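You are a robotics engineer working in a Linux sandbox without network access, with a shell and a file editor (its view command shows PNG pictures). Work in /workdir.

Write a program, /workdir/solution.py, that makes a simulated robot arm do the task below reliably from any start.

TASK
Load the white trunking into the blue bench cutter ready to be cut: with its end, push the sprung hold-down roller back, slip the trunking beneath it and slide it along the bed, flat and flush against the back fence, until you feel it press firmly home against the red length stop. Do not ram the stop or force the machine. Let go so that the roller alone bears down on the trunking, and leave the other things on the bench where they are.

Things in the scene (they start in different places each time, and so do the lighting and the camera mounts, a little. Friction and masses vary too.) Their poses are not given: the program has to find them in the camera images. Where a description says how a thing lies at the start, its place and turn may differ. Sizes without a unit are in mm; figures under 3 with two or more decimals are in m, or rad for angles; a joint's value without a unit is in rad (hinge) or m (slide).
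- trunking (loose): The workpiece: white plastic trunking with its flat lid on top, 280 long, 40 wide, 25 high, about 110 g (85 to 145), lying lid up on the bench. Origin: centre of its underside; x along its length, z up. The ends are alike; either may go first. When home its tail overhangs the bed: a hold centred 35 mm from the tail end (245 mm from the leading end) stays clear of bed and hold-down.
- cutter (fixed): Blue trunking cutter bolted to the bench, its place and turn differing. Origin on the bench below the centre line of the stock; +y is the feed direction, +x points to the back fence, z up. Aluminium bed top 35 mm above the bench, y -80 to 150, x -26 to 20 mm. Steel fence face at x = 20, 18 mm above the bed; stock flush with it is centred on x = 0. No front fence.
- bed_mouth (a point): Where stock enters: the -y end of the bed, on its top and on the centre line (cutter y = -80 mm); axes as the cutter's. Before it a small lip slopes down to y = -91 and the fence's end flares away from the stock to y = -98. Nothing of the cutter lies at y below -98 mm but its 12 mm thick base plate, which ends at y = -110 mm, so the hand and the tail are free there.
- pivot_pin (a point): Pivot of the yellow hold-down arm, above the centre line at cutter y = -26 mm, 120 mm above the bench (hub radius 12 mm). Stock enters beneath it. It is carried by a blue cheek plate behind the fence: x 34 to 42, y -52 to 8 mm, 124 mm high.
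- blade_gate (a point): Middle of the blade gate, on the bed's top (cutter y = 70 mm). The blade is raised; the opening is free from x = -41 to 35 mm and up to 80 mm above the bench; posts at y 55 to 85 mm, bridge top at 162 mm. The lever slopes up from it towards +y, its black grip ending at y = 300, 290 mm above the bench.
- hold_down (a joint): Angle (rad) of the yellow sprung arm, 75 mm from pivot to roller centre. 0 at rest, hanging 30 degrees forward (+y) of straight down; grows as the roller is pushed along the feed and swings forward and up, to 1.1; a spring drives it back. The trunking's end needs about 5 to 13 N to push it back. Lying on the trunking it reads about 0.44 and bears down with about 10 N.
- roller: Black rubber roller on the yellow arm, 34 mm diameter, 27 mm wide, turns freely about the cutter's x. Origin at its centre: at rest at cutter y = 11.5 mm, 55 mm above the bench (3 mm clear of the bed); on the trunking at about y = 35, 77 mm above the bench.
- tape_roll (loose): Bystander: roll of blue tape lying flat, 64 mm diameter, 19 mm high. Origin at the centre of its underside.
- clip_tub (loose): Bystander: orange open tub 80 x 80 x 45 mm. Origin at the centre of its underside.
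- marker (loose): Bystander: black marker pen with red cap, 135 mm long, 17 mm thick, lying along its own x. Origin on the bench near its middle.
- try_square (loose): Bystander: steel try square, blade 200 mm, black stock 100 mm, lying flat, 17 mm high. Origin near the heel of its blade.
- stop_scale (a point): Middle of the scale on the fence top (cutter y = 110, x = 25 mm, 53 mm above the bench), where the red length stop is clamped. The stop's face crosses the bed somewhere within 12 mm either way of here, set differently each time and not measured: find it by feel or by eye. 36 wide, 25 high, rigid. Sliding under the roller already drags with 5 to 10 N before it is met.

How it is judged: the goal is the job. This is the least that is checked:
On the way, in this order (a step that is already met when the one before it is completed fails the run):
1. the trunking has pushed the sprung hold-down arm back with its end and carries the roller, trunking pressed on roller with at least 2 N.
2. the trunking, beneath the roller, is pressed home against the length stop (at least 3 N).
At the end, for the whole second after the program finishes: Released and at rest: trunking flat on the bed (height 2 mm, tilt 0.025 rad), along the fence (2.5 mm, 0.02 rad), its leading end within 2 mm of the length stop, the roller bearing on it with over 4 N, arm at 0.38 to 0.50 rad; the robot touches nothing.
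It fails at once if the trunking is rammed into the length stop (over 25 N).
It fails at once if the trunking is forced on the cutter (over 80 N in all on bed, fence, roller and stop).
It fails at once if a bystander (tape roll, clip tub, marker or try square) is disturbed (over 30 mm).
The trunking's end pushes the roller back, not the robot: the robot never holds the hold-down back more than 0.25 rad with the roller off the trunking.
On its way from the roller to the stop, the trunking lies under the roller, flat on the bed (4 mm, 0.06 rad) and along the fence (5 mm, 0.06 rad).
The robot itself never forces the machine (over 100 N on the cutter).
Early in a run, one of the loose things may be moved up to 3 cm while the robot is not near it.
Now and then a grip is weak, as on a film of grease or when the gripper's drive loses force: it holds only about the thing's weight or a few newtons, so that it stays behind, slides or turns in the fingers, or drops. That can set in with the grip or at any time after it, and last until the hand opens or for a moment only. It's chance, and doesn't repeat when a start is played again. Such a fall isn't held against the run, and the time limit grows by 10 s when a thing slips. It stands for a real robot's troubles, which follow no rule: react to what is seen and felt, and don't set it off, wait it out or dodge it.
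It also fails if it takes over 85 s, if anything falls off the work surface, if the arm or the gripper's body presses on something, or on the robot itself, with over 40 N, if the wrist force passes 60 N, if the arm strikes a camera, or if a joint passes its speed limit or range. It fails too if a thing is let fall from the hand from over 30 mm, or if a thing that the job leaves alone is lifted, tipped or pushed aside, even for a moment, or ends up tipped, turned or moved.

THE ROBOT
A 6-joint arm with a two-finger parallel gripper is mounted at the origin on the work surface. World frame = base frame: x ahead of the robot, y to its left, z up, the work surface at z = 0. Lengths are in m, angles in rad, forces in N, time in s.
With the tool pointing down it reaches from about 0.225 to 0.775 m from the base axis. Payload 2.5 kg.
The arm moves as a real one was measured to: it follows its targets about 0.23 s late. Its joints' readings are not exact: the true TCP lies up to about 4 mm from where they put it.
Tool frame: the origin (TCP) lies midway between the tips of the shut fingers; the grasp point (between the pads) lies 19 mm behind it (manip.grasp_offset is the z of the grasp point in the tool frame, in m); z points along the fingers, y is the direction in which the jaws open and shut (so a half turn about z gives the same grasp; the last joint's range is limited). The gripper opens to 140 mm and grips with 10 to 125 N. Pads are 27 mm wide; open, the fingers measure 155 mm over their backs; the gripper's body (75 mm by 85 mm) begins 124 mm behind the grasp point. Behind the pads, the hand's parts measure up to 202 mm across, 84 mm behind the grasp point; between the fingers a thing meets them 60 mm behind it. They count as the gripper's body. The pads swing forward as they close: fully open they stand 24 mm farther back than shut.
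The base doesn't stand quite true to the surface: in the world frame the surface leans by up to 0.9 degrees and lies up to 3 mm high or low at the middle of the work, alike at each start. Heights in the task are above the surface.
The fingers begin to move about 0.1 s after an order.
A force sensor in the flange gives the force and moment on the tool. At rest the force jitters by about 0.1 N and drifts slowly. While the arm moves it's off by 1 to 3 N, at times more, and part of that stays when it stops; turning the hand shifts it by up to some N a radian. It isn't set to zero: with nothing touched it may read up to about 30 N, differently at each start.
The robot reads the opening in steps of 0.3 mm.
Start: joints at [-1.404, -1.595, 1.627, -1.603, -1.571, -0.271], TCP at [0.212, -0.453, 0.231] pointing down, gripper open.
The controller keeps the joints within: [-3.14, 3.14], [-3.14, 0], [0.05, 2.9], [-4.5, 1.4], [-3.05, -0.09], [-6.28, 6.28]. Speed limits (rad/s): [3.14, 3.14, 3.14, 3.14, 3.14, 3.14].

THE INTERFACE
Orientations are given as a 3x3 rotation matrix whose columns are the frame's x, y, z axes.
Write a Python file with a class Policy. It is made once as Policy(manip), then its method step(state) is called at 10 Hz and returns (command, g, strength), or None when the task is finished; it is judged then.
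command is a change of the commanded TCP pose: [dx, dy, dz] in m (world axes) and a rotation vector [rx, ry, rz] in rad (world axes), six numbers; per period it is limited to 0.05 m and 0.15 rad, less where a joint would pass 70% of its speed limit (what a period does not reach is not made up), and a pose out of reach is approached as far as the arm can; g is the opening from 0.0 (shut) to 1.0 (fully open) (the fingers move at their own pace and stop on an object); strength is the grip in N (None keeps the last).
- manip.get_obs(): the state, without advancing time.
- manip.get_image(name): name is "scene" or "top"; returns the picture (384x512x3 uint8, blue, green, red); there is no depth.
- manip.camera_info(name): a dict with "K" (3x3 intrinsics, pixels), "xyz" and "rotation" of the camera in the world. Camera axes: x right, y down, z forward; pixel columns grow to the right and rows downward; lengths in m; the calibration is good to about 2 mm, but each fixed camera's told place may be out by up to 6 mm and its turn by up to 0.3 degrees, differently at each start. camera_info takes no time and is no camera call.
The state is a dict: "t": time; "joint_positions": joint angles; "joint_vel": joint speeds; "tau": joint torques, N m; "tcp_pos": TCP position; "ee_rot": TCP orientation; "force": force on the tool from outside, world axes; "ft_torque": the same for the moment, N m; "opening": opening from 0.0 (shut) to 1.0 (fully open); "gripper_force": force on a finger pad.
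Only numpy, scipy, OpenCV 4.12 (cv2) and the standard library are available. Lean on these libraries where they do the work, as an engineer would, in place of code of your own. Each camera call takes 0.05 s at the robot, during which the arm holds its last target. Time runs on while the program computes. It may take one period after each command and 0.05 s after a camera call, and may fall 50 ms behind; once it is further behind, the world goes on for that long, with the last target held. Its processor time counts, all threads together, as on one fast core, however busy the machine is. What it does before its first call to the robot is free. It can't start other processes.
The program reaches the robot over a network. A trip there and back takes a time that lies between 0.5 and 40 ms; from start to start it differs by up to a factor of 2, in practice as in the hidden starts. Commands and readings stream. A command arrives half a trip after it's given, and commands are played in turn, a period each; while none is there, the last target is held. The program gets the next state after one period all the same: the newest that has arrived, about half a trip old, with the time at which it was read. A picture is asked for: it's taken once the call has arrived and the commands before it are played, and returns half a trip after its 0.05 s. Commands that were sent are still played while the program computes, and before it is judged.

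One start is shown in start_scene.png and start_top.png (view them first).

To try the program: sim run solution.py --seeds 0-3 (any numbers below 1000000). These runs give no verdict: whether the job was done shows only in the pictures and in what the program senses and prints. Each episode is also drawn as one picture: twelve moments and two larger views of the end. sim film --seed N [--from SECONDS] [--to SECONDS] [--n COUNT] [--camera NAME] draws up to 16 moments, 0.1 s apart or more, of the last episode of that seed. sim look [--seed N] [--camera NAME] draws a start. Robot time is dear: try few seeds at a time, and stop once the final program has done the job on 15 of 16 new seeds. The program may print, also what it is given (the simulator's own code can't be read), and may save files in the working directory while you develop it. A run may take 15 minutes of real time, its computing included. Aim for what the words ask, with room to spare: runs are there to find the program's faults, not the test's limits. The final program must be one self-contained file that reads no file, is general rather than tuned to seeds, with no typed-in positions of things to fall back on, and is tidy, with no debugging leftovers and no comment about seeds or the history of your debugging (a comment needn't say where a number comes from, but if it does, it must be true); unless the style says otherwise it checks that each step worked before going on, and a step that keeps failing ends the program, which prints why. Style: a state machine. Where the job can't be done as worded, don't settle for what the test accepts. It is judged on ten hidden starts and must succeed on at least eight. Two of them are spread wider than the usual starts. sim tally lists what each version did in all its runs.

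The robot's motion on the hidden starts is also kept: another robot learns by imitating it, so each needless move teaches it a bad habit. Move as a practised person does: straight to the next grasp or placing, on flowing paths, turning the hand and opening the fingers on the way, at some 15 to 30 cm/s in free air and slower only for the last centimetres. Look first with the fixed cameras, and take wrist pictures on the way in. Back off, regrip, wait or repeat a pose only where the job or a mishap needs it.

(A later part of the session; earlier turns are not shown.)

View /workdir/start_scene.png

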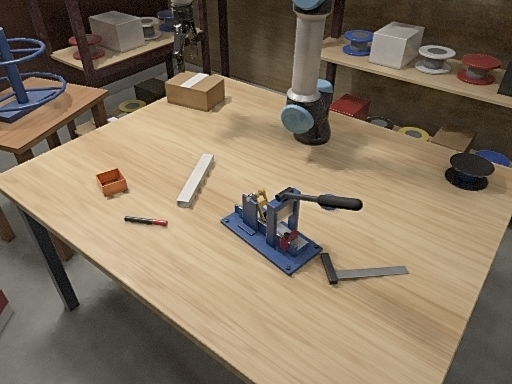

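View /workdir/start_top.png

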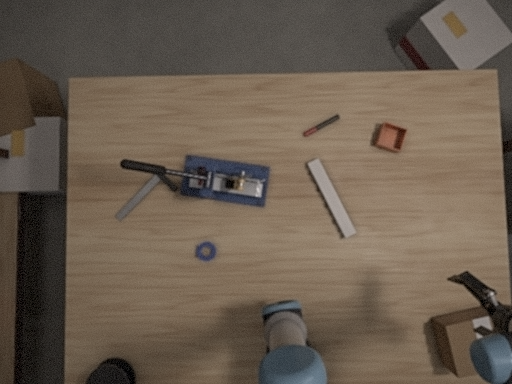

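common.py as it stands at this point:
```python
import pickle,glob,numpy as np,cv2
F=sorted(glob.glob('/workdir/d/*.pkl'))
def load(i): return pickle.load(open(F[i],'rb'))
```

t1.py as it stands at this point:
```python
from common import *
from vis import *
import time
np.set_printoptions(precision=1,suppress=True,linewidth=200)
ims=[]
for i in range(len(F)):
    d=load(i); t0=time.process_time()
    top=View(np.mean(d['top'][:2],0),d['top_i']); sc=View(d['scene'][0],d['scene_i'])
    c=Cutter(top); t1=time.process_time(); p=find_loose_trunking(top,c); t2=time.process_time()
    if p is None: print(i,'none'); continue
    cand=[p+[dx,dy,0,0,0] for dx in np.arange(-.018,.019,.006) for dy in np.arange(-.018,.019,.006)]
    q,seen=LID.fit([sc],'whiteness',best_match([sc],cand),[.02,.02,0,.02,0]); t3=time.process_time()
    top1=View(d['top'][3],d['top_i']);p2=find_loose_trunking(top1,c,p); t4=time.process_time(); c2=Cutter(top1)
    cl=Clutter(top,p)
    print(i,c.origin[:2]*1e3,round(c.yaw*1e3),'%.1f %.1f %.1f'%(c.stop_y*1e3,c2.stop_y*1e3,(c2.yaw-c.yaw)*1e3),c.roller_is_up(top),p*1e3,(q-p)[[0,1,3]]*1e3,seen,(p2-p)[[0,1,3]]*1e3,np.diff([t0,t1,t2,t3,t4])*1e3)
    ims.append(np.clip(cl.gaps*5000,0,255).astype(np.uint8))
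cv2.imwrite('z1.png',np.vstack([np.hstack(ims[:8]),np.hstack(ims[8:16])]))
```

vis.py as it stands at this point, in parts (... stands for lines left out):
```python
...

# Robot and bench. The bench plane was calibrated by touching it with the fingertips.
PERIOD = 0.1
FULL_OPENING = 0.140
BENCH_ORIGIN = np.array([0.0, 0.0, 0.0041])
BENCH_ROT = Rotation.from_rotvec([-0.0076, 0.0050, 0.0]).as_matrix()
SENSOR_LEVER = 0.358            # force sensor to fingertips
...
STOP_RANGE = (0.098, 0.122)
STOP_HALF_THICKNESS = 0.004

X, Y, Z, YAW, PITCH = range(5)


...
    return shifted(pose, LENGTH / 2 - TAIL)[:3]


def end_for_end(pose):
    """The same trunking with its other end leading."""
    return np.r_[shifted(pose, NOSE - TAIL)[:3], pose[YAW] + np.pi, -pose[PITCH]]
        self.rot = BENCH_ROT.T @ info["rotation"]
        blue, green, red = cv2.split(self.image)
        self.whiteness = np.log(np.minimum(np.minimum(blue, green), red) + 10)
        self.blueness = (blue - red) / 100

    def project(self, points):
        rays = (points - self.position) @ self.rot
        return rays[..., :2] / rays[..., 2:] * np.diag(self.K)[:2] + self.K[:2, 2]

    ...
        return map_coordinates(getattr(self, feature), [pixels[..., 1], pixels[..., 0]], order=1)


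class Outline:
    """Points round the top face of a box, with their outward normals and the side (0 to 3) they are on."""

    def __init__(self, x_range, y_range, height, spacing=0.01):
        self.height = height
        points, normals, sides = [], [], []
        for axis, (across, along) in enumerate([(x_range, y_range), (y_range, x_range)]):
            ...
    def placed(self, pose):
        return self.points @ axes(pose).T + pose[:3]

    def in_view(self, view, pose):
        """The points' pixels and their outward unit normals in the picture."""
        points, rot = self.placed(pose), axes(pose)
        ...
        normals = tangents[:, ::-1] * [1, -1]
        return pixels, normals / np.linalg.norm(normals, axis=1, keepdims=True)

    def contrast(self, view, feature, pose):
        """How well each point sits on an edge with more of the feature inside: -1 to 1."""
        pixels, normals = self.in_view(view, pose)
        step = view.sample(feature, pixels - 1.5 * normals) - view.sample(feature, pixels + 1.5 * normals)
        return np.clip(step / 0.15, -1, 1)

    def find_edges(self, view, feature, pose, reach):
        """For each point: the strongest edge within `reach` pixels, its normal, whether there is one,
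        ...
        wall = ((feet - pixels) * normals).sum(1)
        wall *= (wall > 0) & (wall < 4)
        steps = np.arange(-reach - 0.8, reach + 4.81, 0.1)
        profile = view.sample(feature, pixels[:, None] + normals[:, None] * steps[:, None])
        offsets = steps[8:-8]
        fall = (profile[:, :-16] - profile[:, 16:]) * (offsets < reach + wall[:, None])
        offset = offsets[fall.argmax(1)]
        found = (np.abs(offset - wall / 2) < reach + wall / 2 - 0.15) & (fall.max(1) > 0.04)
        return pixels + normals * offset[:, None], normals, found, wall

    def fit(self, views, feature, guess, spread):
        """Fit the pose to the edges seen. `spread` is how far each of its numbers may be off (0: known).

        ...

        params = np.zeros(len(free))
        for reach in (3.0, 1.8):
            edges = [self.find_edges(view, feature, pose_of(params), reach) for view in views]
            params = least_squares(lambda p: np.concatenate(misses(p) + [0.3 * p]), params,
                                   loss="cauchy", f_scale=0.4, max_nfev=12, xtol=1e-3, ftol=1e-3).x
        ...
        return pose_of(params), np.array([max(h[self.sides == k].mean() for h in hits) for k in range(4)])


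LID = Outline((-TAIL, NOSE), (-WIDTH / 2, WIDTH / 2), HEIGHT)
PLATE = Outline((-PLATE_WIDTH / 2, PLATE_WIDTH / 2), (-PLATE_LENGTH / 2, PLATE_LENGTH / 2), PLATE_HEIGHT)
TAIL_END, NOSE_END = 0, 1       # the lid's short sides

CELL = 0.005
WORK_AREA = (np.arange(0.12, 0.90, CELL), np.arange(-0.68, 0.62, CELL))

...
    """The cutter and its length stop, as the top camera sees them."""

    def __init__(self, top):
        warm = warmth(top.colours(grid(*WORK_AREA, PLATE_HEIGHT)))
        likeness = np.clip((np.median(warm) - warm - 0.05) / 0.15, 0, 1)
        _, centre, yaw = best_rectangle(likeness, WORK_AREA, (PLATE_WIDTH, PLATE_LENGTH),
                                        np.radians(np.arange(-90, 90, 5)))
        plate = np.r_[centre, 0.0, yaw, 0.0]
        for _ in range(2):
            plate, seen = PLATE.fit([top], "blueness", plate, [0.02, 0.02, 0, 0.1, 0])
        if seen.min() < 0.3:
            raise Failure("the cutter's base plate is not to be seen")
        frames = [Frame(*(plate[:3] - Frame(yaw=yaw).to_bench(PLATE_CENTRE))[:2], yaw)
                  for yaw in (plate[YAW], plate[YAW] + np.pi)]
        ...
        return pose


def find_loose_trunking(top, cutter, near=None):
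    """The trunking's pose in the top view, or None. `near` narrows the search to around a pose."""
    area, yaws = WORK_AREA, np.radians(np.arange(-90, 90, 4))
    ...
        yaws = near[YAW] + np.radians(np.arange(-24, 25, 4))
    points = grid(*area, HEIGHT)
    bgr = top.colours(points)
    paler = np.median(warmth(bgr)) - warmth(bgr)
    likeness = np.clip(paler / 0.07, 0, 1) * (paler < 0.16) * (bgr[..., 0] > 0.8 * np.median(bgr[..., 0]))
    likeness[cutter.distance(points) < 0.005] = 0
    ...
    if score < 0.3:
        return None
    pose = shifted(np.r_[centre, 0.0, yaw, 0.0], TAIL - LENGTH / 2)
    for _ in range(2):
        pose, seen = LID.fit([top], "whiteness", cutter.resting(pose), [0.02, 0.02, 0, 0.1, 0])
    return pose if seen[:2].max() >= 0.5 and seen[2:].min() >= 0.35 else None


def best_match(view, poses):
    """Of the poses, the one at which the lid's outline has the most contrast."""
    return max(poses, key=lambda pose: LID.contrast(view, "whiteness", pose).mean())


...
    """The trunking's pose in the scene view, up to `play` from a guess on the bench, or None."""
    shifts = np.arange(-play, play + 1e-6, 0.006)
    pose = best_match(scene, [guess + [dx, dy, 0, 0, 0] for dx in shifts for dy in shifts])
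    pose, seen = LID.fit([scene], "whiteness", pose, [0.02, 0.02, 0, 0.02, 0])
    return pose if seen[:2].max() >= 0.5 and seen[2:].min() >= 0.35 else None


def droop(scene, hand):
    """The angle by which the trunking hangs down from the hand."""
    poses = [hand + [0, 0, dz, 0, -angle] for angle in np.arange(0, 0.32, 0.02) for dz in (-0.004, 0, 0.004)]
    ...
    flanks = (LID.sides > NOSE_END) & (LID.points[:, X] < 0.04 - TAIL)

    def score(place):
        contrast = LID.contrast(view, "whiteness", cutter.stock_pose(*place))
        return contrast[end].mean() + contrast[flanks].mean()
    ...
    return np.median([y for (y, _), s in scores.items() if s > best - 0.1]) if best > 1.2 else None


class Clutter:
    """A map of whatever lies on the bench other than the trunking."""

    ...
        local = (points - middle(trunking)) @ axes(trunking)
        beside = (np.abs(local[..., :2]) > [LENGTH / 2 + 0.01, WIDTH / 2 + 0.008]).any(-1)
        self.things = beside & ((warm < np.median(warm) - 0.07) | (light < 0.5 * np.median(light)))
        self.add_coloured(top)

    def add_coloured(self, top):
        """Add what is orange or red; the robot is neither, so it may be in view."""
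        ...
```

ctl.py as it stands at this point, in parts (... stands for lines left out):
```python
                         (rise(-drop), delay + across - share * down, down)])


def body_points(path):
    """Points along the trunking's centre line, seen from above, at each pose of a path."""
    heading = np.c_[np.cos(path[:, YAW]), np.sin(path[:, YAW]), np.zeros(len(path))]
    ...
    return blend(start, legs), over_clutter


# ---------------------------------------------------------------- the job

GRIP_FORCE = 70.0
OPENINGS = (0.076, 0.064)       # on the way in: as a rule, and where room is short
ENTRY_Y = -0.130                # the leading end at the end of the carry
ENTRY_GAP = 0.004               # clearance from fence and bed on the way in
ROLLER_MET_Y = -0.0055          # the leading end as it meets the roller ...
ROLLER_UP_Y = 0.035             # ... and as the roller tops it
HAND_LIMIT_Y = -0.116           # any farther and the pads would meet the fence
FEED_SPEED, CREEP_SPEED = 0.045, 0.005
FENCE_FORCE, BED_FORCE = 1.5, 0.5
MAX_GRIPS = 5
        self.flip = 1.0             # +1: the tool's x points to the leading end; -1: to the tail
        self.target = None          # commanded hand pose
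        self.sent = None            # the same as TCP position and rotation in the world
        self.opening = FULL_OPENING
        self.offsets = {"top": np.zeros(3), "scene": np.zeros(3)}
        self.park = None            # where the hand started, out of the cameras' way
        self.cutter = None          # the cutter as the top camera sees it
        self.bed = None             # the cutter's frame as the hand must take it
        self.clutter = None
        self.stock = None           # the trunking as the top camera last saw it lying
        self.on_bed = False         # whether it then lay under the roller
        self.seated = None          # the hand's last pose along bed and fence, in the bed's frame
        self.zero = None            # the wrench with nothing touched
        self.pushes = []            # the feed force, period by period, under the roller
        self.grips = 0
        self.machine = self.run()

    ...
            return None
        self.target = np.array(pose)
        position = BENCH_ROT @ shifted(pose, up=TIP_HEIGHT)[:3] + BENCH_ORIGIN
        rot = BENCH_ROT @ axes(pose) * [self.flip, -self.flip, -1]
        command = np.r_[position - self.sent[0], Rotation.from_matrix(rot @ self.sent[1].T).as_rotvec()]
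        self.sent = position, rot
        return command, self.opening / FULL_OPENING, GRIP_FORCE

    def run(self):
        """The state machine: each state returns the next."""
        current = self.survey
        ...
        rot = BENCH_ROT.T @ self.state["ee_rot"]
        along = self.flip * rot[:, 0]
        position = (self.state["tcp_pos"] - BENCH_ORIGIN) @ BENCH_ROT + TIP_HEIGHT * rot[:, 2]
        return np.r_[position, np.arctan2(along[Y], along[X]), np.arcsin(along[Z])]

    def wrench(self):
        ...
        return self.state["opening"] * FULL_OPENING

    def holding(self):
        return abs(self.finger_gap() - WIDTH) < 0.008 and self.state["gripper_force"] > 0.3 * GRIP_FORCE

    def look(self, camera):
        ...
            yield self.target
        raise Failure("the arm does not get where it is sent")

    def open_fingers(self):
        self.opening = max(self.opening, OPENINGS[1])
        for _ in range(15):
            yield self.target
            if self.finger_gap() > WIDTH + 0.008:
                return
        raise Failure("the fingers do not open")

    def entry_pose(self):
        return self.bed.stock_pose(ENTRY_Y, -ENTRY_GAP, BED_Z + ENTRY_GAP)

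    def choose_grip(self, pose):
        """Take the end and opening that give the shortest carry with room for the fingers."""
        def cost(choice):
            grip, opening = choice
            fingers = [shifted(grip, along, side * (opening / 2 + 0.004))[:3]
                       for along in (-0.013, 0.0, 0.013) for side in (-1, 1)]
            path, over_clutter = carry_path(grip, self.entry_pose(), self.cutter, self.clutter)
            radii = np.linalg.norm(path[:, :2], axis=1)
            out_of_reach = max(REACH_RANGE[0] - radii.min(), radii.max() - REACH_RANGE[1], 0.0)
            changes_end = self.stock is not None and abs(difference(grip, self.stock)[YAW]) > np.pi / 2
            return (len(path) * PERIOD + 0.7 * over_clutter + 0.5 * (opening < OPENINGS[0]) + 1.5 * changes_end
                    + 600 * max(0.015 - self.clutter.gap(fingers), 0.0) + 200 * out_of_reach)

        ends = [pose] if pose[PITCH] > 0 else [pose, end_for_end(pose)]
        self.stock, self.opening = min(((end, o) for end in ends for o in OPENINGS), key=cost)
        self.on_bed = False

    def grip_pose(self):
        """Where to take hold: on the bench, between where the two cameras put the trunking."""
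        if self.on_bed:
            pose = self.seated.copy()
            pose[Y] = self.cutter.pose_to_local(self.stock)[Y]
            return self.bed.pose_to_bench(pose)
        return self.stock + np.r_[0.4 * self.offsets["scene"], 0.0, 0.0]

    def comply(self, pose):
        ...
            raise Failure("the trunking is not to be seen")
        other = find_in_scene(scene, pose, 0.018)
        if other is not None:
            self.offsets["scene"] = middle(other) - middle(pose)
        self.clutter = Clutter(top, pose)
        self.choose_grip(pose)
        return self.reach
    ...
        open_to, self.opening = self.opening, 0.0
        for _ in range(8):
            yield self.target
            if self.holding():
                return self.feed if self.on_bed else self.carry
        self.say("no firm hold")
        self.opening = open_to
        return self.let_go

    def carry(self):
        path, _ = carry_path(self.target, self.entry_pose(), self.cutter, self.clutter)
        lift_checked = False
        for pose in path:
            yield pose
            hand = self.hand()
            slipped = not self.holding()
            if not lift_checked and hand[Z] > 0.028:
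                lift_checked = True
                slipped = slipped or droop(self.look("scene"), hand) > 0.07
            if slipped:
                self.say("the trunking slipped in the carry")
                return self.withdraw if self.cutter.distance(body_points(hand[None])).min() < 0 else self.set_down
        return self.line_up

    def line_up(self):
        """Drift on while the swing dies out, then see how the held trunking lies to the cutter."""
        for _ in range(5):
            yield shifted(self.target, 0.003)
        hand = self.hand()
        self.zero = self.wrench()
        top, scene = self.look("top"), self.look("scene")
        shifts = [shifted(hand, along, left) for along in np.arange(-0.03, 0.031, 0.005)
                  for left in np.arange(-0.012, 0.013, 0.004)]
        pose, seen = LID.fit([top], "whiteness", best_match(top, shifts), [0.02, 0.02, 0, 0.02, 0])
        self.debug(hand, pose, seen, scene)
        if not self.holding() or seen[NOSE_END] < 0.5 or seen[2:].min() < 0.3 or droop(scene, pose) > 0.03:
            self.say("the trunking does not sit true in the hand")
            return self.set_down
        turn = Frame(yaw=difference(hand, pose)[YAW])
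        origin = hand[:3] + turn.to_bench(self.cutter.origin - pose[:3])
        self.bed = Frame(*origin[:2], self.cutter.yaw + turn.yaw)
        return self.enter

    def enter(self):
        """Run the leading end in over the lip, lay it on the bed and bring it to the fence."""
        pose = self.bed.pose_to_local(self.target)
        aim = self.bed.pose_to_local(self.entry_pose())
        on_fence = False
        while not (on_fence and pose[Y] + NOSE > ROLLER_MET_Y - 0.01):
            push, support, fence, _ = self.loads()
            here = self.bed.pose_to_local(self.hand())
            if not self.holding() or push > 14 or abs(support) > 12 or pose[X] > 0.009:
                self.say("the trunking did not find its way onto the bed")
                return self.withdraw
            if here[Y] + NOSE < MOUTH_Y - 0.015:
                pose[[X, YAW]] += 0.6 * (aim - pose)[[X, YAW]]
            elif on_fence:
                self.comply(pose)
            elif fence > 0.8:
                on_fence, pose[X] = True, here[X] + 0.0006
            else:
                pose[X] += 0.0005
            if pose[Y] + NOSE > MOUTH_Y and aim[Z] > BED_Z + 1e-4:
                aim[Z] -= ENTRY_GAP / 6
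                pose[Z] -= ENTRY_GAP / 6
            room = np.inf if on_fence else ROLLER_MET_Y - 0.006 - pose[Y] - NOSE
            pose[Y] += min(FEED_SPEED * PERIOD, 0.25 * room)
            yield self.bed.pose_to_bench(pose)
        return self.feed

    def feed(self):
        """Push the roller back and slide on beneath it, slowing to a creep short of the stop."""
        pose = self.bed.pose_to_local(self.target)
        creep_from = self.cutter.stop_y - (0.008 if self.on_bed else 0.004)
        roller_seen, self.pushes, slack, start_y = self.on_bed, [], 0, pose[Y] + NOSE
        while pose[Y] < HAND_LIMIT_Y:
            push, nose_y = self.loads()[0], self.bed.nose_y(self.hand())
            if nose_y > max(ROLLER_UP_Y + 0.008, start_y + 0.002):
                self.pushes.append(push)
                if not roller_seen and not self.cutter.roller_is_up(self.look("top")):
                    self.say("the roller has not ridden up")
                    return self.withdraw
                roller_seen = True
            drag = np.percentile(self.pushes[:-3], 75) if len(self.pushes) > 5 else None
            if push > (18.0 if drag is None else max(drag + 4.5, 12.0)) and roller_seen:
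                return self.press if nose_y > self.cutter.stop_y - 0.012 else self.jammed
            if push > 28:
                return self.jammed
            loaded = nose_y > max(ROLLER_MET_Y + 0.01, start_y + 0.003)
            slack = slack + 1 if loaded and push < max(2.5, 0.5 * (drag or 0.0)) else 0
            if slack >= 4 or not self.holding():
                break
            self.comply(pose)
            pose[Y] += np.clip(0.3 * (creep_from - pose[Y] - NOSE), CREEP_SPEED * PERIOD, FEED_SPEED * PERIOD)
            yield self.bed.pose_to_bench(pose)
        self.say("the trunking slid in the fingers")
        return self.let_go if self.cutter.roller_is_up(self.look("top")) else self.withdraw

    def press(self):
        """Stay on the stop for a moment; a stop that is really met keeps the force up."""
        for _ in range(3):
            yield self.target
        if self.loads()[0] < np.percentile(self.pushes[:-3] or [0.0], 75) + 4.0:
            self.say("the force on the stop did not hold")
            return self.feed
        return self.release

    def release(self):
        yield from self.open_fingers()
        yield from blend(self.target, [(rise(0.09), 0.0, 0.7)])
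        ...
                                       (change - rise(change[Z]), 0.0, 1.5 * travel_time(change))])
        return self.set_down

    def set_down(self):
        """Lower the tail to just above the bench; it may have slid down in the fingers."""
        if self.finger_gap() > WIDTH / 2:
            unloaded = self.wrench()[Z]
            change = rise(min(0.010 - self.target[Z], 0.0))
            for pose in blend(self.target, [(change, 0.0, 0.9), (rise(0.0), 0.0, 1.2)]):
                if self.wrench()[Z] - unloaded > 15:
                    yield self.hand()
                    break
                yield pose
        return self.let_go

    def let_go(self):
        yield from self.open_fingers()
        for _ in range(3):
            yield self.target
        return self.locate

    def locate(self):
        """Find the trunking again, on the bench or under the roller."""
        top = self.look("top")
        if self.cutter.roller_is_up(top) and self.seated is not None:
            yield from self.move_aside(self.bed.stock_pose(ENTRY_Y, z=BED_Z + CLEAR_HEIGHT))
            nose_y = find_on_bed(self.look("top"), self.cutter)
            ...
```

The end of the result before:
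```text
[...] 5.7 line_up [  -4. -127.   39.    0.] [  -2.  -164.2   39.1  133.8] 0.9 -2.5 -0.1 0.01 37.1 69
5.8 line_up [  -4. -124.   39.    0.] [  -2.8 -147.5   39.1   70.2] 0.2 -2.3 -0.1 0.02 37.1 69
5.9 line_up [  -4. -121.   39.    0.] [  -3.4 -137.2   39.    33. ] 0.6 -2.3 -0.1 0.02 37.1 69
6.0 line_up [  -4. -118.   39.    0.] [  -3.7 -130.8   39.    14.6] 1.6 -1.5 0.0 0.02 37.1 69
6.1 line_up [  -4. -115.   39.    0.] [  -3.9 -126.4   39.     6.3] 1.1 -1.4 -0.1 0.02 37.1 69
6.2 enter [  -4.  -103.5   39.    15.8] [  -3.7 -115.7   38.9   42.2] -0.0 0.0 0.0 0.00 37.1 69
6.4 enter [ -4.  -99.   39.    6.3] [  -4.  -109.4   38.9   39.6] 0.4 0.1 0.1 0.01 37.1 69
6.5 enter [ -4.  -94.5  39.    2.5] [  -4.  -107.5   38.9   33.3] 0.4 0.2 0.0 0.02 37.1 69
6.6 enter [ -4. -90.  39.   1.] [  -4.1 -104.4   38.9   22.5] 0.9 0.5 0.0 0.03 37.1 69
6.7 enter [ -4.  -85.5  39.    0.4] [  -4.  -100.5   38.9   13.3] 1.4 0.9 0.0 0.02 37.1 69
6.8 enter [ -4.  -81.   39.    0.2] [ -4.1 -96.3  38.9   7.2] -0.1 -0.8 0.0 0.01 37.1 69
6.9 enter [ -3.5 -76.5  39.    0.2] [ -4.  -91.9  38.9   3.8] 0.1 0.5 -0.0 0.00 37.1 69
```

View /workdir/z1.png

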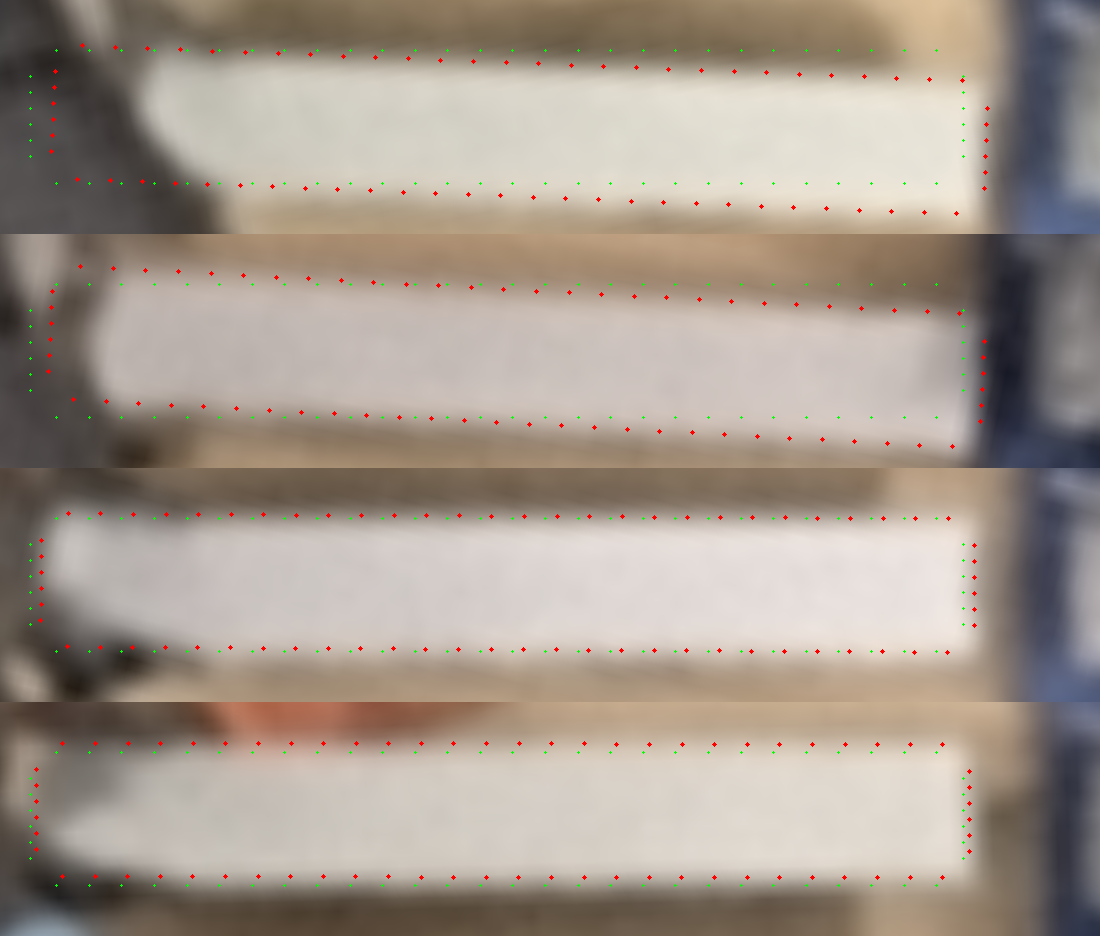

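```bash
cd /workdir; python3 - <<'E'
def rep(s,a,b):
    assert s.count(a)==1,(s.count(a),a); return s.replace(a,b)
s=open('vis.py').read()
s=rep(s,'''def end_for_end(pose):''','''def tail_up(pose, angle):
    """The pose tilted about its leading end."""
    return shifted(shifted(pose, NOSE) - [0, 0, 0, 0, angle], -NOSE)


def levelled(pose):
    return tail_up(pose, pose[PITCH])


def end_for_end(pose):''')
s=rep(s,'''        self.blueness = (blue - red) / 100
''','''        self.blueness = (blue - red) / 100
        self.warmth = (red - blue) / (blue + green + red + 30)
        self.wood = np.median(warmth(self.colours(grid(WORK_AREA[0][::6], WORK_AREA[1][::6], 0.0))))
''')
s=rep(s,'''        step = view.sample(feature, pixels - 1.5 * normals) - view.sample(feature, pixels + 1.5 * normals)
        return np.clip(step / 0.15, -1, 1)
''','''        step = view.sample(self.feature, pixels - 1.5 * normals) - view.sample(self.feature, pixels + 1.5 * normals)
        return np.clip(step / 0.15, -1, 1) * view.not_wood(pixels - 2 * normals)
''')
s=rep(s,'''order=1)


class Outline''','''order=1)

    def not_wood(self, pixels):
        return self.sample("warmth", pixels) < self.wood - 0.035


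class Outline''')
s=rep(s,'''        fall = (profile[:, :-16] - profile[:, 16:]) * (offsets < reach + wall[:, None])
''','''        fall = (profile[:, :-16] - profile[:, 16:]) * (offsets < reach + wall[:, None])
        fall *= view.not_wood(pixels[:, None] + normals[:, None] * (offsets[:, None] - 2))
''')
s=s.replace("(self, view, feature, pose","(self, view, pose").replace("view.sample(feature,","view.sample(self.feature,").replace("self.find_edges(view, feature,","self.find_edges(view,")
s=rep(s,"height, spacing=0.01):\n        self.height = height","height, feature, spacing=0.01):\n        self.height, self.feature = height, feature")
s=rep(s,"WIDTH / 2), HEIGHT)",'WIDTH / 2), HEIGHT, "whiteness")'); s=rep(s,"PLATE_LENGTH / 2), PLATE_HEIGHT)",'PLATE_LENGTH / 2), PLATE_HEIGHT, "blueness")')
a=s.index('    def fit(self'); b=s.index('LID = ')
s=s[:a]+'''    def fit(self, view, guess, spread):
        """Fit the pose to the edges seen. `spread` is how far each of its numbers may be off (0: known).

        Returns the pose and, for each side, the share of it that the picture confirms.
        """
        free = np.flatnonzero(spread)
        scale = np.asarray(spread)[free]

        def pose_of(params):
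            pose = np.array(guess, float)
            pose[free] += params * scale
            return pose

        def misses(params):
            outside = ((edges - view.project(self.placed(pose_of(params)))) * normals).sum(1)
            return (outside - np.clip(outside, 0, wall)) * found

        params = np.zeros(len(free))
        for reach in (3.0, 2.4, 1.8):
            edges, normals, found, wall = self.find_edges(view, pose_of(params), reach)
            params = least_squares(lambda p: np.r_[misses(p), 0.3 * p], params,
                                   loss="cauchy", f_scale=0.4, max_nfev=12, xtol=1e-3, ftol=1e-3).x
        hits = found & (np.abs(misses(params)) < 1.0)
        return pose_of(params), np.array([hits[self.sides == side].mean() for side in range(4)])


'''+s[b:]
s=s.replace('(view, "whiteness", ','(view, ')
s=rep(s,'''        plate = np.r_[centre, 0.0, yaw, 0.0]
        for _ in range(2):
            plate, seen = PLATE.fit([top], "blueness", plate, [0.02, 0.02, 0, 0.1, 0])
''','''        plate, seen = PLATE.fit(top, np.r_[centre, 0.0, yaw, 0.0], ON_THE_LEVEL)
''')
s=rep(s,'''    for _ in range(2):
        pose, seen = LID.fit([top], "whiteness", cutter.resting(pose), [0.02, 0.02, 0, 0.1, 0])
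    return pose if seen[:2].max() >= 0.5 and seen[2:].min() >= 0.35 else None
''','''    return fit_lid(top, cutter.resting(pose))
''')
s=rep(s,'''    pose, seen = LID.fit([scene], "whiteness", pose, [0.02, 0.02, 0, 0.02, 0])
    return pose if seen[:2].max() >= 0.5 and seen[2:].min() >= 0.35 else None
''','''    return fit_lid(scene, pose)
''')
s=rep(s,'''def find_loose_trunking(''','''def fit_lid(view, guess):
    """The trunking's pose near a guess, or None unless both flanks and an end of its lid are seen."""
    pose, seen = LID.fit(view, guess, ON_THE_LEVEL)
    return pose if seen[:2].max() >= 0.5 and seen[2:].min() >= 0.3 else None


def find_loose_trunking(''')
s=rep(s,"CELL = 0.005","ON_THE_LEVEL = [0.02, 0.02, 0, 0.1, 0]      # spread of a fit at known height and pitch\n\nCELL = 0.005")
s=rep(s,'''        warm = warmth(top.colours(grid(*WORK_AREA, PLATE_HEIGHT)))
        likeness = np.clip((np.median(warm) - warm - 0.05) / 0.15, 0, 1)''','''        warm = warmth(top.colours(grid(*WORK_AREA, PLATE_HEIGHT)))
        likeness = np.clip((top.wood - warm - 0.05) / 0.15, 0, 1)''')
s=rep(s,"np.median(warmth(bgr)) - warmth(bgr)","top.wood - warmth(bgr)")
s=rep(s,'''def droop(scene''','''def find_in_hand(top, hand):
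    """The held trunking's pose in the top view, or None if it is not about where the hand should have it."""
    pose = best_match(top, [shifted(hand + [0, 0, 0, turn, 0], left=left)
                            for turn in np.arange(-0.075, 0.076, 0.025) for left in np.arange(-0.012, 0.013, 0.004)])
    slides = [shifted(pose, along) for along in np.arange(-0.021, 0.022, 0.003)]
    ends = np.array([LID.contrast(top, slide)[LID.sides == NOSE_END].mean() for slide in slides])
    pose, seen = LID.fit(top, np.mean(np.array(slides)[ends > ends.max() - 0.1], axis=0), ON_THE_LEVEL)
    return pose if seen[NOSE_END] >= 0.5 and seen[2:].min() >= 0.3 else None


def droop(scene''')
a=s.index('class Clutter')
s=s[:a]+'''class Obstacles:
    """Distances, seen from above, to the cells of the work area that a mask marks."""

    def __init__(self, mask):
        self.distances = CELL * cv2.distanceTransform(np.uint8(mask == 0), cv2.DIST_L2, 5).clip(0, 200)

    def gap(self, points):
        cells = (np.asarray(points)[..., :2] - [WORK_AREA[0][0], WORK_AREA[1][0]]) / CELL
        return map_coordinates(self.distances, [cells[..., Y], cells[..., X]], order=1, mode="nearest")


class Clutter:
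    """The bystanders: `anything` must be kept from the fingers, the `tub` also from the carried trunking."""

    def __init__(self, top, cutter, trunking):
        points = grid(*WORK_AREA, HEIGHT)
        bgr = top.colours(points)
        light = bgr.sum(-1)
        local = (points - middle(trunking)) @ axes(trunking)
        beside = (np.abs(local[..., :2]) > [LENGTH / 2 + 0.01, WIDTH / 2 + 0.008]).any(-1)
        odd = (warmth(bgr) < top.wood - 0.07) | (light < 0.5 * np.median(light))
        self.dull = self.solid(odd & beside & (cutter.distance(points) > 0.02), 3)
        self.orange = np.zeros_like(self.dull)
        self.update(top)

    @staticmethod
    def solid(mask, cells):
        return cv2.morphologyEx(np.uint8(mask), cv2.MORPH_OPEN, np.ones((cells, cells), np.uint8))

    def update(self, top):
        """Add what is orange or red; the robot is neither, so it may be in view."""
        red = redness(top.colours(grid(*WORK_AREA, TUB_HEIGHT)))
        self.orange |= self.solid(red > np.median(red) + 0.05, 2)
        tub = np.zeros_like(self.orange)
        for contour in cv2.findContours(self.orange, cv2.RETR_EXTERNAL, cv2.CHAIN_APPROX_SIMPLE)[0]:
            if cv2.contourArea(cv2.convexHull(contour)) * CELL ** 2 > 0.04 ** 2:
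                cv2.fillConvexPoly(tub, cv2.convexHull(contour), 1)
        self.tub, self.anything = Obstacles(tub), Obstacles(tub | self.orange | self.dull)
'''
s=rep(s,"X, Y, Z, YAW","TUB_HEIGHT = 0.045              # the one bystander that stands higher than the bed\n\nX, Y, Z, YAW")
open('vis.py','w').write(s)

s=open('ctl.py').read()
a=s.index('def body_points'); b=s.index('# ---------------------------------------------------------------- the job')
s=s[:a]+'''def footprint(poses, opening=WIDTH):
    """Points round the trunking and the fingers, seen from above, for each pose; and how far along they lie."""
    along = np.r_[np.repeat(np.linspace(-TAIL, NOSE, 21), 3), -0.014, -0.014, 0.014, 0.014]
    left = np.r_[np.tile([-WIDTH / 2, 0.0, WIDTH / 2], 21), np.tile([-1, 1], 2) * (opening / 2 + FINGER_THICKNESS)]
    poses = np.atleast_2d(poses)
    cos, sin = np.cos(poses[:, [YAW]]), np.sin(poses[:, [YAW]])
    offsets = np.stack([cos * along - sin * left, sin * along + cos * left, 0 * cos * along], -1)
    return poses[:, None, :3] + offsets, along


def carry_path(start, goal, cutter, tub):
    """Lift and swing to `goal`, bowing away from the cutter and rising over the tub as far as needed.

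    Returns the path and whether it passes over the tub.
    """
    change = difference(goal, start)
    for bow in np.arange(0.0, 0.3, 0.02):
        back = np.r_[-bow * cutter.rot[:, Y], 0.0, 0.0]
        time = max(travel_time(change), (np.linalg.norm(change[:2]) + 1.5 * bow) / SPEED)
        legs = [(level_part(change), 0.35, time), (back, 0.35, time / 2), (-back, 0.35 + time / 2, time / 2)]
        points, _ = footprint(blend(start, legs))
        distances = cutter.distance(points).min(1)
        if distances.min() > min(distances[0], 0.02) - 0.003:
            break
    over_tub = np.flatnonzero(tub.gap(points).min(1) < 0.015)
    legs.append((change - level_part(change), 0.0, 0.6))
    if len(over_tub):
        legs += [(rise(0.025), 0.0, 0.6), (rise(-0.025), max(over_tub[-1] * PERIOD, 0.6), 0.5)]
    return blend(start, legs), len(over_tub) > 0


class Lane:
    """The way in: level, or tail up for as long as the tail has the tub beneath it."""

    def __init__(self, cutter, tub):
        ys = np.arange(ENTRY_Y - 0.01, ROLLER_MET_Y + 0.006, 0.005)
        points, along = footprint([cutter.stock_pose(y, x) for y in ys for x in (-ENTRY_GAP, 0.0)])
        needed = (tub.gap(points) < 0.010) * (TUB_HEIGHT + 0.008 - BED_Z) / np.maximum(NOSE - along, 0.12)
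        needed = needed.reshape(len(ys), -1).max(1)
        self.angle = needed.max()
        self.tub_passed = ys[needed > 0].max(initial=ENTRY_Y)

    def tilt(self, nose_y):
        return self.angle * (1 - ease((nose_y - self.tub_passed) / 0.025))


'''+s[b:]
s=rep(s,'''GRIP_FORCE = 70.0
''','''CLOSING_FORCE, GRIP_FORCE = 35.0, 70.0
''')
s=rep(s,"ENTRY_Y = -0.130 ","ENTRY_Y = -0.140 ")
s=rep(s,"0.045, 0.005","0.045, 0.0045")
s=rep(s,'''        self.opening = FULL_OPENING
''','''        self.skew = 0.0             # how far the trunking is turned in the fingers
        self.opening, self.strength = FULL_OPENING, CLOSING_FORCE
''')
s=rep(s,"        self.clutter = None\n","        self.clutter = None\n        self.lane = None\n")
s=rep(s,"        self.pushes = []            # the feed force, period by period, under the roller\n","        self.drag = 9.0             # the force that slides it under the roller: a guess until felt\n")
s=rep(s,"axes(pose) * [self.flip","axes(pose - [0, 0, 0, self.skew, 0]) * [self.flip")
s=rep(s,"FULL_OPENING, GRIP_FORCE\n\n","FULL_OPENING, self.strength\n\n")
s=rep(s,"np.arctan2(along[Y], along[X]),","np.arctan2(along[Y], along[X]) + self.skew,")
s=rep(s,"> 0.3 * GRIP_FORCE","> 0.75 * CLOSING_FORCE")
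s=rep(s,'''    def open_fingers(self):
        self.opening = max(self.opening, OPENINGS[1])
''','''    def set_skew(self, skew):
        """Take note of how the trunking lies in the fingers, without moving the hand."""
        self.target[YAW] += skew - self.skew
        self.skew = skew

    def open_fingers(self):
        self.opening, self.strength = max(self.opening, OPENINGS[1]), CLOSING_FORCE
        self.set_skew(0.0)
''')
s=rep(s,'''    def entry_pose(self):
        return self.bed.stock_pose(ENTRY_Y, -ENTRY_GAP, BED_Z + ENTRY_GAP)
''','''    def in_lane(self, pose):
        """The hand pose for a level pose in the bed's frame."""
        return self.bed.pose_to_bench(tail_up(pose, self.lane.tilt(pose[Y] + NOSE)))

    def on_level(self, pose):
        """The level pose in the bed's frame for a hand pose."""
        return levelled(self.bed.pose_to_local(pose))

    def entry_pose(self):
        return self.in_lane(Frame().stock_pose(ENTRY_Y, -ENTRY_GAP, BED_Z + ENTRY_GAP))
''')
s=rep(s,"path, over_clutter = carry_path(grip, self.entry_pose(), self.cutter, self.clutter)","path, over_tub = carry_path(grip, self.entry_pose(), self.cutter, self.clutter.tub)\n            room = min(self.clutter.anything.gap(fingers).min(), self.cutter.distance(fingers).min())")
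s=rep(s,"0.7 * over_clutter","0.7 * over_tub"); s=rep(s,"0.015 - self.clutter.gap(fingers)","0.015 - room")
s=rep(s,"side * (opening / 2 + 0.004)","side * (opening + FINGER_THICKNESS) / 2")
s=rep(s,"        ends = [pose] if","        self.lane = Lane(self.cutter, self.clutter.tub)\n        ends = [pose] if")
s=rep(s,'''        """Where to take hold: on the bench, between where the two cameras put the trunking."""''','''        """Where to take hold."""''')
s=rep(s,'''np.r_[0.4 * self.offsets["scene"], 0.0, 0.0]''','''np.r_[self.second_opinion, 0.0, 0.0]''')
s=rep(s,'''middle(other) - middle(pose)
''','''offset = middle(other) - middle(pose)
            # The scene camera is as good as the top one only across its line of sight.
            across = np.cross(middle(pose) - scene.position, [0, 0, 1])
            self.second_opinion = 0.4 * across * (offset @ across) / (across @ across)
''')
s=rep(s,"        self.park = None ","        self.second_opinion = np.zeros(3)       # the scene camera's correction to the top one\n        self.park = None ")
s=rep(s,"Clutter(top, pose)","Clutter(top, self.cutter, pose)"); s=rep(s,"add_coloured","update")
s=rep(s,'''            if self.holding():
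                return''','''            if self.holding():
                self.strength = GRIP_FORCE
                return''')
s=rep(s,"self.cutter, self.clutter)\n        lift","self.cutter, self.clutter.tub)\n        lift")
s=rep(s,"hand[Z] > 0.028","hand[Z] > 0.028 + NOSE * abs(hand[PITCH]) / 2")
s=rep(s,"self.cutter.distance(body_points(hand[None])).min() < 0","self.cutter.distance(footprint(hand)[0]).min() < 0")
a=s.index('        for _ in range(5):\n            yield shifted'); b=s.index('    def release')
s=s[:a]+'''        for _ in range(5):
            yield self.in_lane(self.on_level(self.target) + [0, 0.0025, 0, 0, 0])
        hand = self.hand()
        self.zero = self.wrench()
        top, scene = self.look("top"), self.look("scene")
        pose = find_in_hand(top, hand)
        self.debug(hand, pose, scene)
        if pose is None or not self.holding() or droop(scene, pose) > 0.03:
            self.say("the trunking does not sit true in the hand")
            return self.set_down
        self.set_skew(difference(pose, hand)[YAW])
        self.bed = Frame(*(self.cutter.origin + (hand - pose)[:3])[:2], self.cutter.yaw)
        return self.enter

    def enter(self):
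        """Run the leading end in over the lip, lay it on the bed and bring it to the fence."""
        pose, aim = self.on_level(self.target), self.on_level(self.entry_pose())
        hover, on_fence = ENTRY_GAP, False
        while not (on_fence and pose[Y] + NOSE > ROLLER_MET_Y - 0.01):
            push, support, fence, _ = self.loads()
            here = self.on_level(self.hand())
            if not self.holding() or push > 14 or abs(support) > 12 or pose[X] > 0.009:
                self.say("the trunking did not find its way onto the bed")
                return self.withdraw
            if here[Y] + NOSE < MOUTH_Y - 0.015:
                pose[[X, YAW]] += 0.5 * (aim - pose)[[X, YAW]]
            elif on_fence:
                self.comply(pose)
            elif fence > 0.7:
                on_fence, pose[X] = True, min(pose[X], here[X] + 0.0005)
            else:
                pose[X] += 0.0005
            if pose[Y] + NOSE > MOUTH_Y and hover > 0.001:
                hover -= 0.0006
                pose[Z] -= 0.0006
            room = np.inf if on_fence else ROLLER_MET_Y - 0.006 - pose[Y] - NOSE
            pose[Y] += min(FEED_SPEED * PERIOD, 0.25 * room)
            yield self.in_lane(pose)
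        return self.feed

    def feed(self):
        """Push the roller back and slide on beneath it, slowing to a creep short of the stop."""
        pose = self.on_level(self.target)
        start_y = pose[Y] + NOSE
        creep_from = self.cutter.stop_y - (0.007 if self.on_bed else 0.002)
        roller_up, pushes, slack = self.on_bed, [], 0
        while pose[Y] < HAND_LIMIT_Y:
            push, nose_y = self.loads()[0], self.bed.nose_y(self.hand())
            under_roller = nose_y > ROLLER_UP_Y + 0.008
            if under_roller and not roller_up:
                roller_up = self.cutter.roller_is_up(self.look("top"))
                if not roller_up:
                    self.say("the roller has not ridden up")
                    return self.withdraw
            if nose_y > self.cutter.stop_y - 0.012 and push > max(self.drag + 3.5, 10.0):
                return self.press
            if push > (self.drag + 9.0 if under_roller else 28.0):
                return self.jammed
            loaded = nose_y > max(ROLLER_MET_Y + 0.01, start_y + 0.003)
            slack = slack + 1 if loaded and push < (0.5 * self.drag if len(pushes) > 6 else 2.5) else 0
            if slack >= 4 or not self.holding():
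                break
            if loaded and under_roller and not slack:
                pushes.append(push)
                if len(pushes) > 6:
                    self.drag = np.median(pushes[-15:-3])
            self.comply(pose)
            pose[Y] += np.clip(0.3 * (creep_from - pose[Y] - NOSE), CREEP_SPEED * PERIOD, FEED_SPEED * PERIOD)
            yield self.in_lane(pose)
        self.say("the trunking slid in the fingers")
        return self.let_go if self.cutter.roller_is_up(self.look("top")) else self.withdraw

    def press(self):
        """Take back most of the arm's lag and stay a moment; a stop that is really met keeps the force up."""
        pose = shifted(self.target, -0.0005)
        for _ in range(3):
            yield pose
        if self.loads()[0] < max(self.drag + 3.5, 10.0):
            return self.feed
        return self.release

'''+s[b:]
a=s.index('    def set_down'); b=s.index('    def let_go')
s=s[:a]+'''    def set_down(self):
        """Lower the tail to just above a free bit of bench; it may have slid down in the fingers."""
        if self.finger_gap() < WIDTH / 2:
            return self.let_go

        def cost(left):
            points, _ = footprint(shifted(self.target, left=left), OPENINGS[0])
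            room = min(self.clutter.anything.gap(points).min(), self.cutter.distance(points).min() + 0.012)
            return abs(left) + 20 * max(0.012 - room, 0.0)

        aside = shifted(self.target, left=min(np.linspace(-0.12, 0.12, 25), key=cost)) - self.target
        delay = min(np.linalg.norm(aside) / 0.1, 0.7)
        down = rise(min(0.010 - self.target[Z], 0.0)) - [0, 0, 0, 0, self.target[PITCH]]
        unloaded = self.wrench()[Z]
        for pose in blend(self.target, [(aside, 0.0, 0.7), (down, delay, 0.9), (rise(0.0), delay, 1.2)]):
            if self.wrench()[Z] - unloaded > 15:
                yield self.hand()
                break
            yield pose
        return self.let_go

'''+s[b:]
a=s.index('    def debug')
s=s[:a]+'''    def debug(self, hand, pose, scene):
        if pose is not None: print("held", ((pose - hand)[:3] @ axes(hand) * 1e3).round(1), round(difference(pose, hand)[YAW] * 1e3, 1), "droop %.2f" % droop(scene, pose), "off", self.offsets["scene"] * 1e3, "lane %.3f %.3f" % (self.lane.angle, self.lane.tub_passed))
'''
open('ctl.py','w').write(s)
s=open('vis.py').read()
s=rep(s,"FULL_OPENING = 0.140\n","FULL_OPENING, FINGER_THICKNESS = 0.140, 0.008\n")
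open('vis.py','w').write(s)
E
cat > t1.py <<'E'
from common import *
exec(open('vis.py').read()+open('ctl.py').read())
import time
np.set_printoptions(precision=1,suppress=True,linewidth=200)
ims=[]
class M:
    def __init__(s,d): s.d=d
    def get_image(s,n): return s.d[n][0]
    def camera_info(s,n): return s.d[n+'_i']
for i in range(len(F)):
    d=load(i); P=Policy(M(d)); P.say=lambda t:0; t0=time.process_time(); P.step(d['st']); t1=time.process_time()
    path,ov=carry_path(P.stock,P.entry_pose(),P.cutter,P.clutter.tub)
    print(i,P.cutter.origin[:2]*1e3,round(P.cutter.yaw*1e3),'%.1f'%(P.cutter.stop_y*1e3),P.stock*1e3,P.opening,P.offsets['scene']*1e3,'lane %.3f %.3f'%(P.lane.angle,P.lane.tub_passed),len(path),ov,'%.2f'%(t1-t0))
    top=P.look('top'); im=np.clip(top.colours(grid(np.arange(.3,.9,.002),np.arange(-.6,.3,.002),.045))*1.4,0,255).astype(np.uint8)
    G=grid(np.arange(.3,.9,.002),np.arange(-.6,.3,.002),.045)
    im[abs(P.clutter.anything.gap(G)-.003)<.001]=(255,255,0); im[abs(P.clutter.tub.gap(G)-.003)<.001]=(0,255,0)
    for k,pts in enumerate(footprint(path[::3].tolist()+[path[-1]])[0]):
        for p in pts[[0,2,60,62,63,64,65,66]]: cv2.circle(im,(int((p[0]-.3)/.002),int((p[1]+.6)/.002)),1,(0,0,255),-1)
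    ims.append(im)
ims+=[0*im]*2
cv2.imwrite('z1.png',np.vstack([np.hstack(ims[k*6:k*6+6]) for k in range(3)]))
E
python3 t1.py
```

View /workdir/z1.png

```text
0 [558.  236.9] 225 107.2 [ 674.4 -292.5    0.  2427.4    0. ] 0.076 [15.4  2.4  0. ] lane 0.000 -0.140 12 False 0.40
1 [548.4  50.9] -245 117.8 [ 599.2 -371.7    0.  2847.4    0. ] 0.076 [0.6 3.6 0. ] lane 0.000 -0.140 21 False 0.29
2 [598.2 135. ] -205 110.4 [ 531.5 -249.6    0.  2592.8    0. ] 0.076 [-1.   9.2  0. ] lane 0.000 -0.140 18 False 0.31
3 [508.2 224.2] -210 116.9 [ 604.8 -181.5    0.  2625.6    0. ] 0.076 [-5.8 -5.6  0. ] lane 0.000 -0.140 18 False 0.28
4 [539.3  79.1] -113 98.1 [ 475.8 -480.3    0.  1060.4    0. ] 0.076 [ 4.9 -5.3  0. ] lane 0.000 -0.140 13 False 0.28
5 [600.7  18.7] 41 100.7 [ 547.9 -420.9    0.  2619.2    0. ] 0.076 [ 5.8 10.3  0. ] lane 0.143 0.000 19 True 0.29
6 [522.5 111.9] -62 122.0 [ 395.6 -356.9    0.   960.7    0. ] 0.076 [5.7 1.9 0. ] lane 0.000 -0.140 11 False 0.29
7 [465.6 202.9] -131 106.9 [ 546.9 -465.7    0.  1833.     0. ] 0.076 [-3.  7.  0.] lane 0.000 -0.140 20 False 0.28
8 [418.9 132.3] 144 121.9 [ 521.6 -363.8    0.  3082.5    0. ] 0.076 [9.  3.6 0. ] lane 0.000 -0.140 19 False 0.28
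9 [476.2 213.1] 136 117.2 [ 440.3 -294.5    0.  1021.     0. ] 0.076 [-2.6  6.4  0. ] lane 0.000 -0.140 12 False 0.27
10 [576.7  52.6] -120 99.3 [ 619.7 -269.9    0.  2362.9    0. ] 0.076 [-8.2 -1.9  0. ] lane 0.000 -0.140 14 False 0.29
11 [503.6  64.7] -177 111.5 [ 460.9 -414.5    0.  2169.5    0. ] 0.076 [10.1  8.5  0. ] lane 0.000 -0.140 13 False 0.31
12 [588.6 103.4] -233 103.4 [ 589.8 -418.1    0.  2415.3    0. ] 0.076 [ 7.5 -1.5  0. ] lane 0.000 -0.140 16 False 0.39
13 [422.9 232.8] -160 107.4 [ 400.  -194.7    0.   193.3    0. ] 0.076 [9.2 0.9 0. ] lane 0.000 -0.140 18 False 0.37
14 [619.  212.9] 183 112.8 [ 597.4  -64.1    0.  4716.6   -0. ] 0.076 [5.6 8.6 0. ] lane 0.000 -0.140 37 False 0.34
15 [485.4 117.6] -225 114.0 [ 452.2 -299.3    0.  2028.9    0. ] 0.076 [ 5.7 13.5  0. ] lane 0.000 -0.140 12 False 0.29
```

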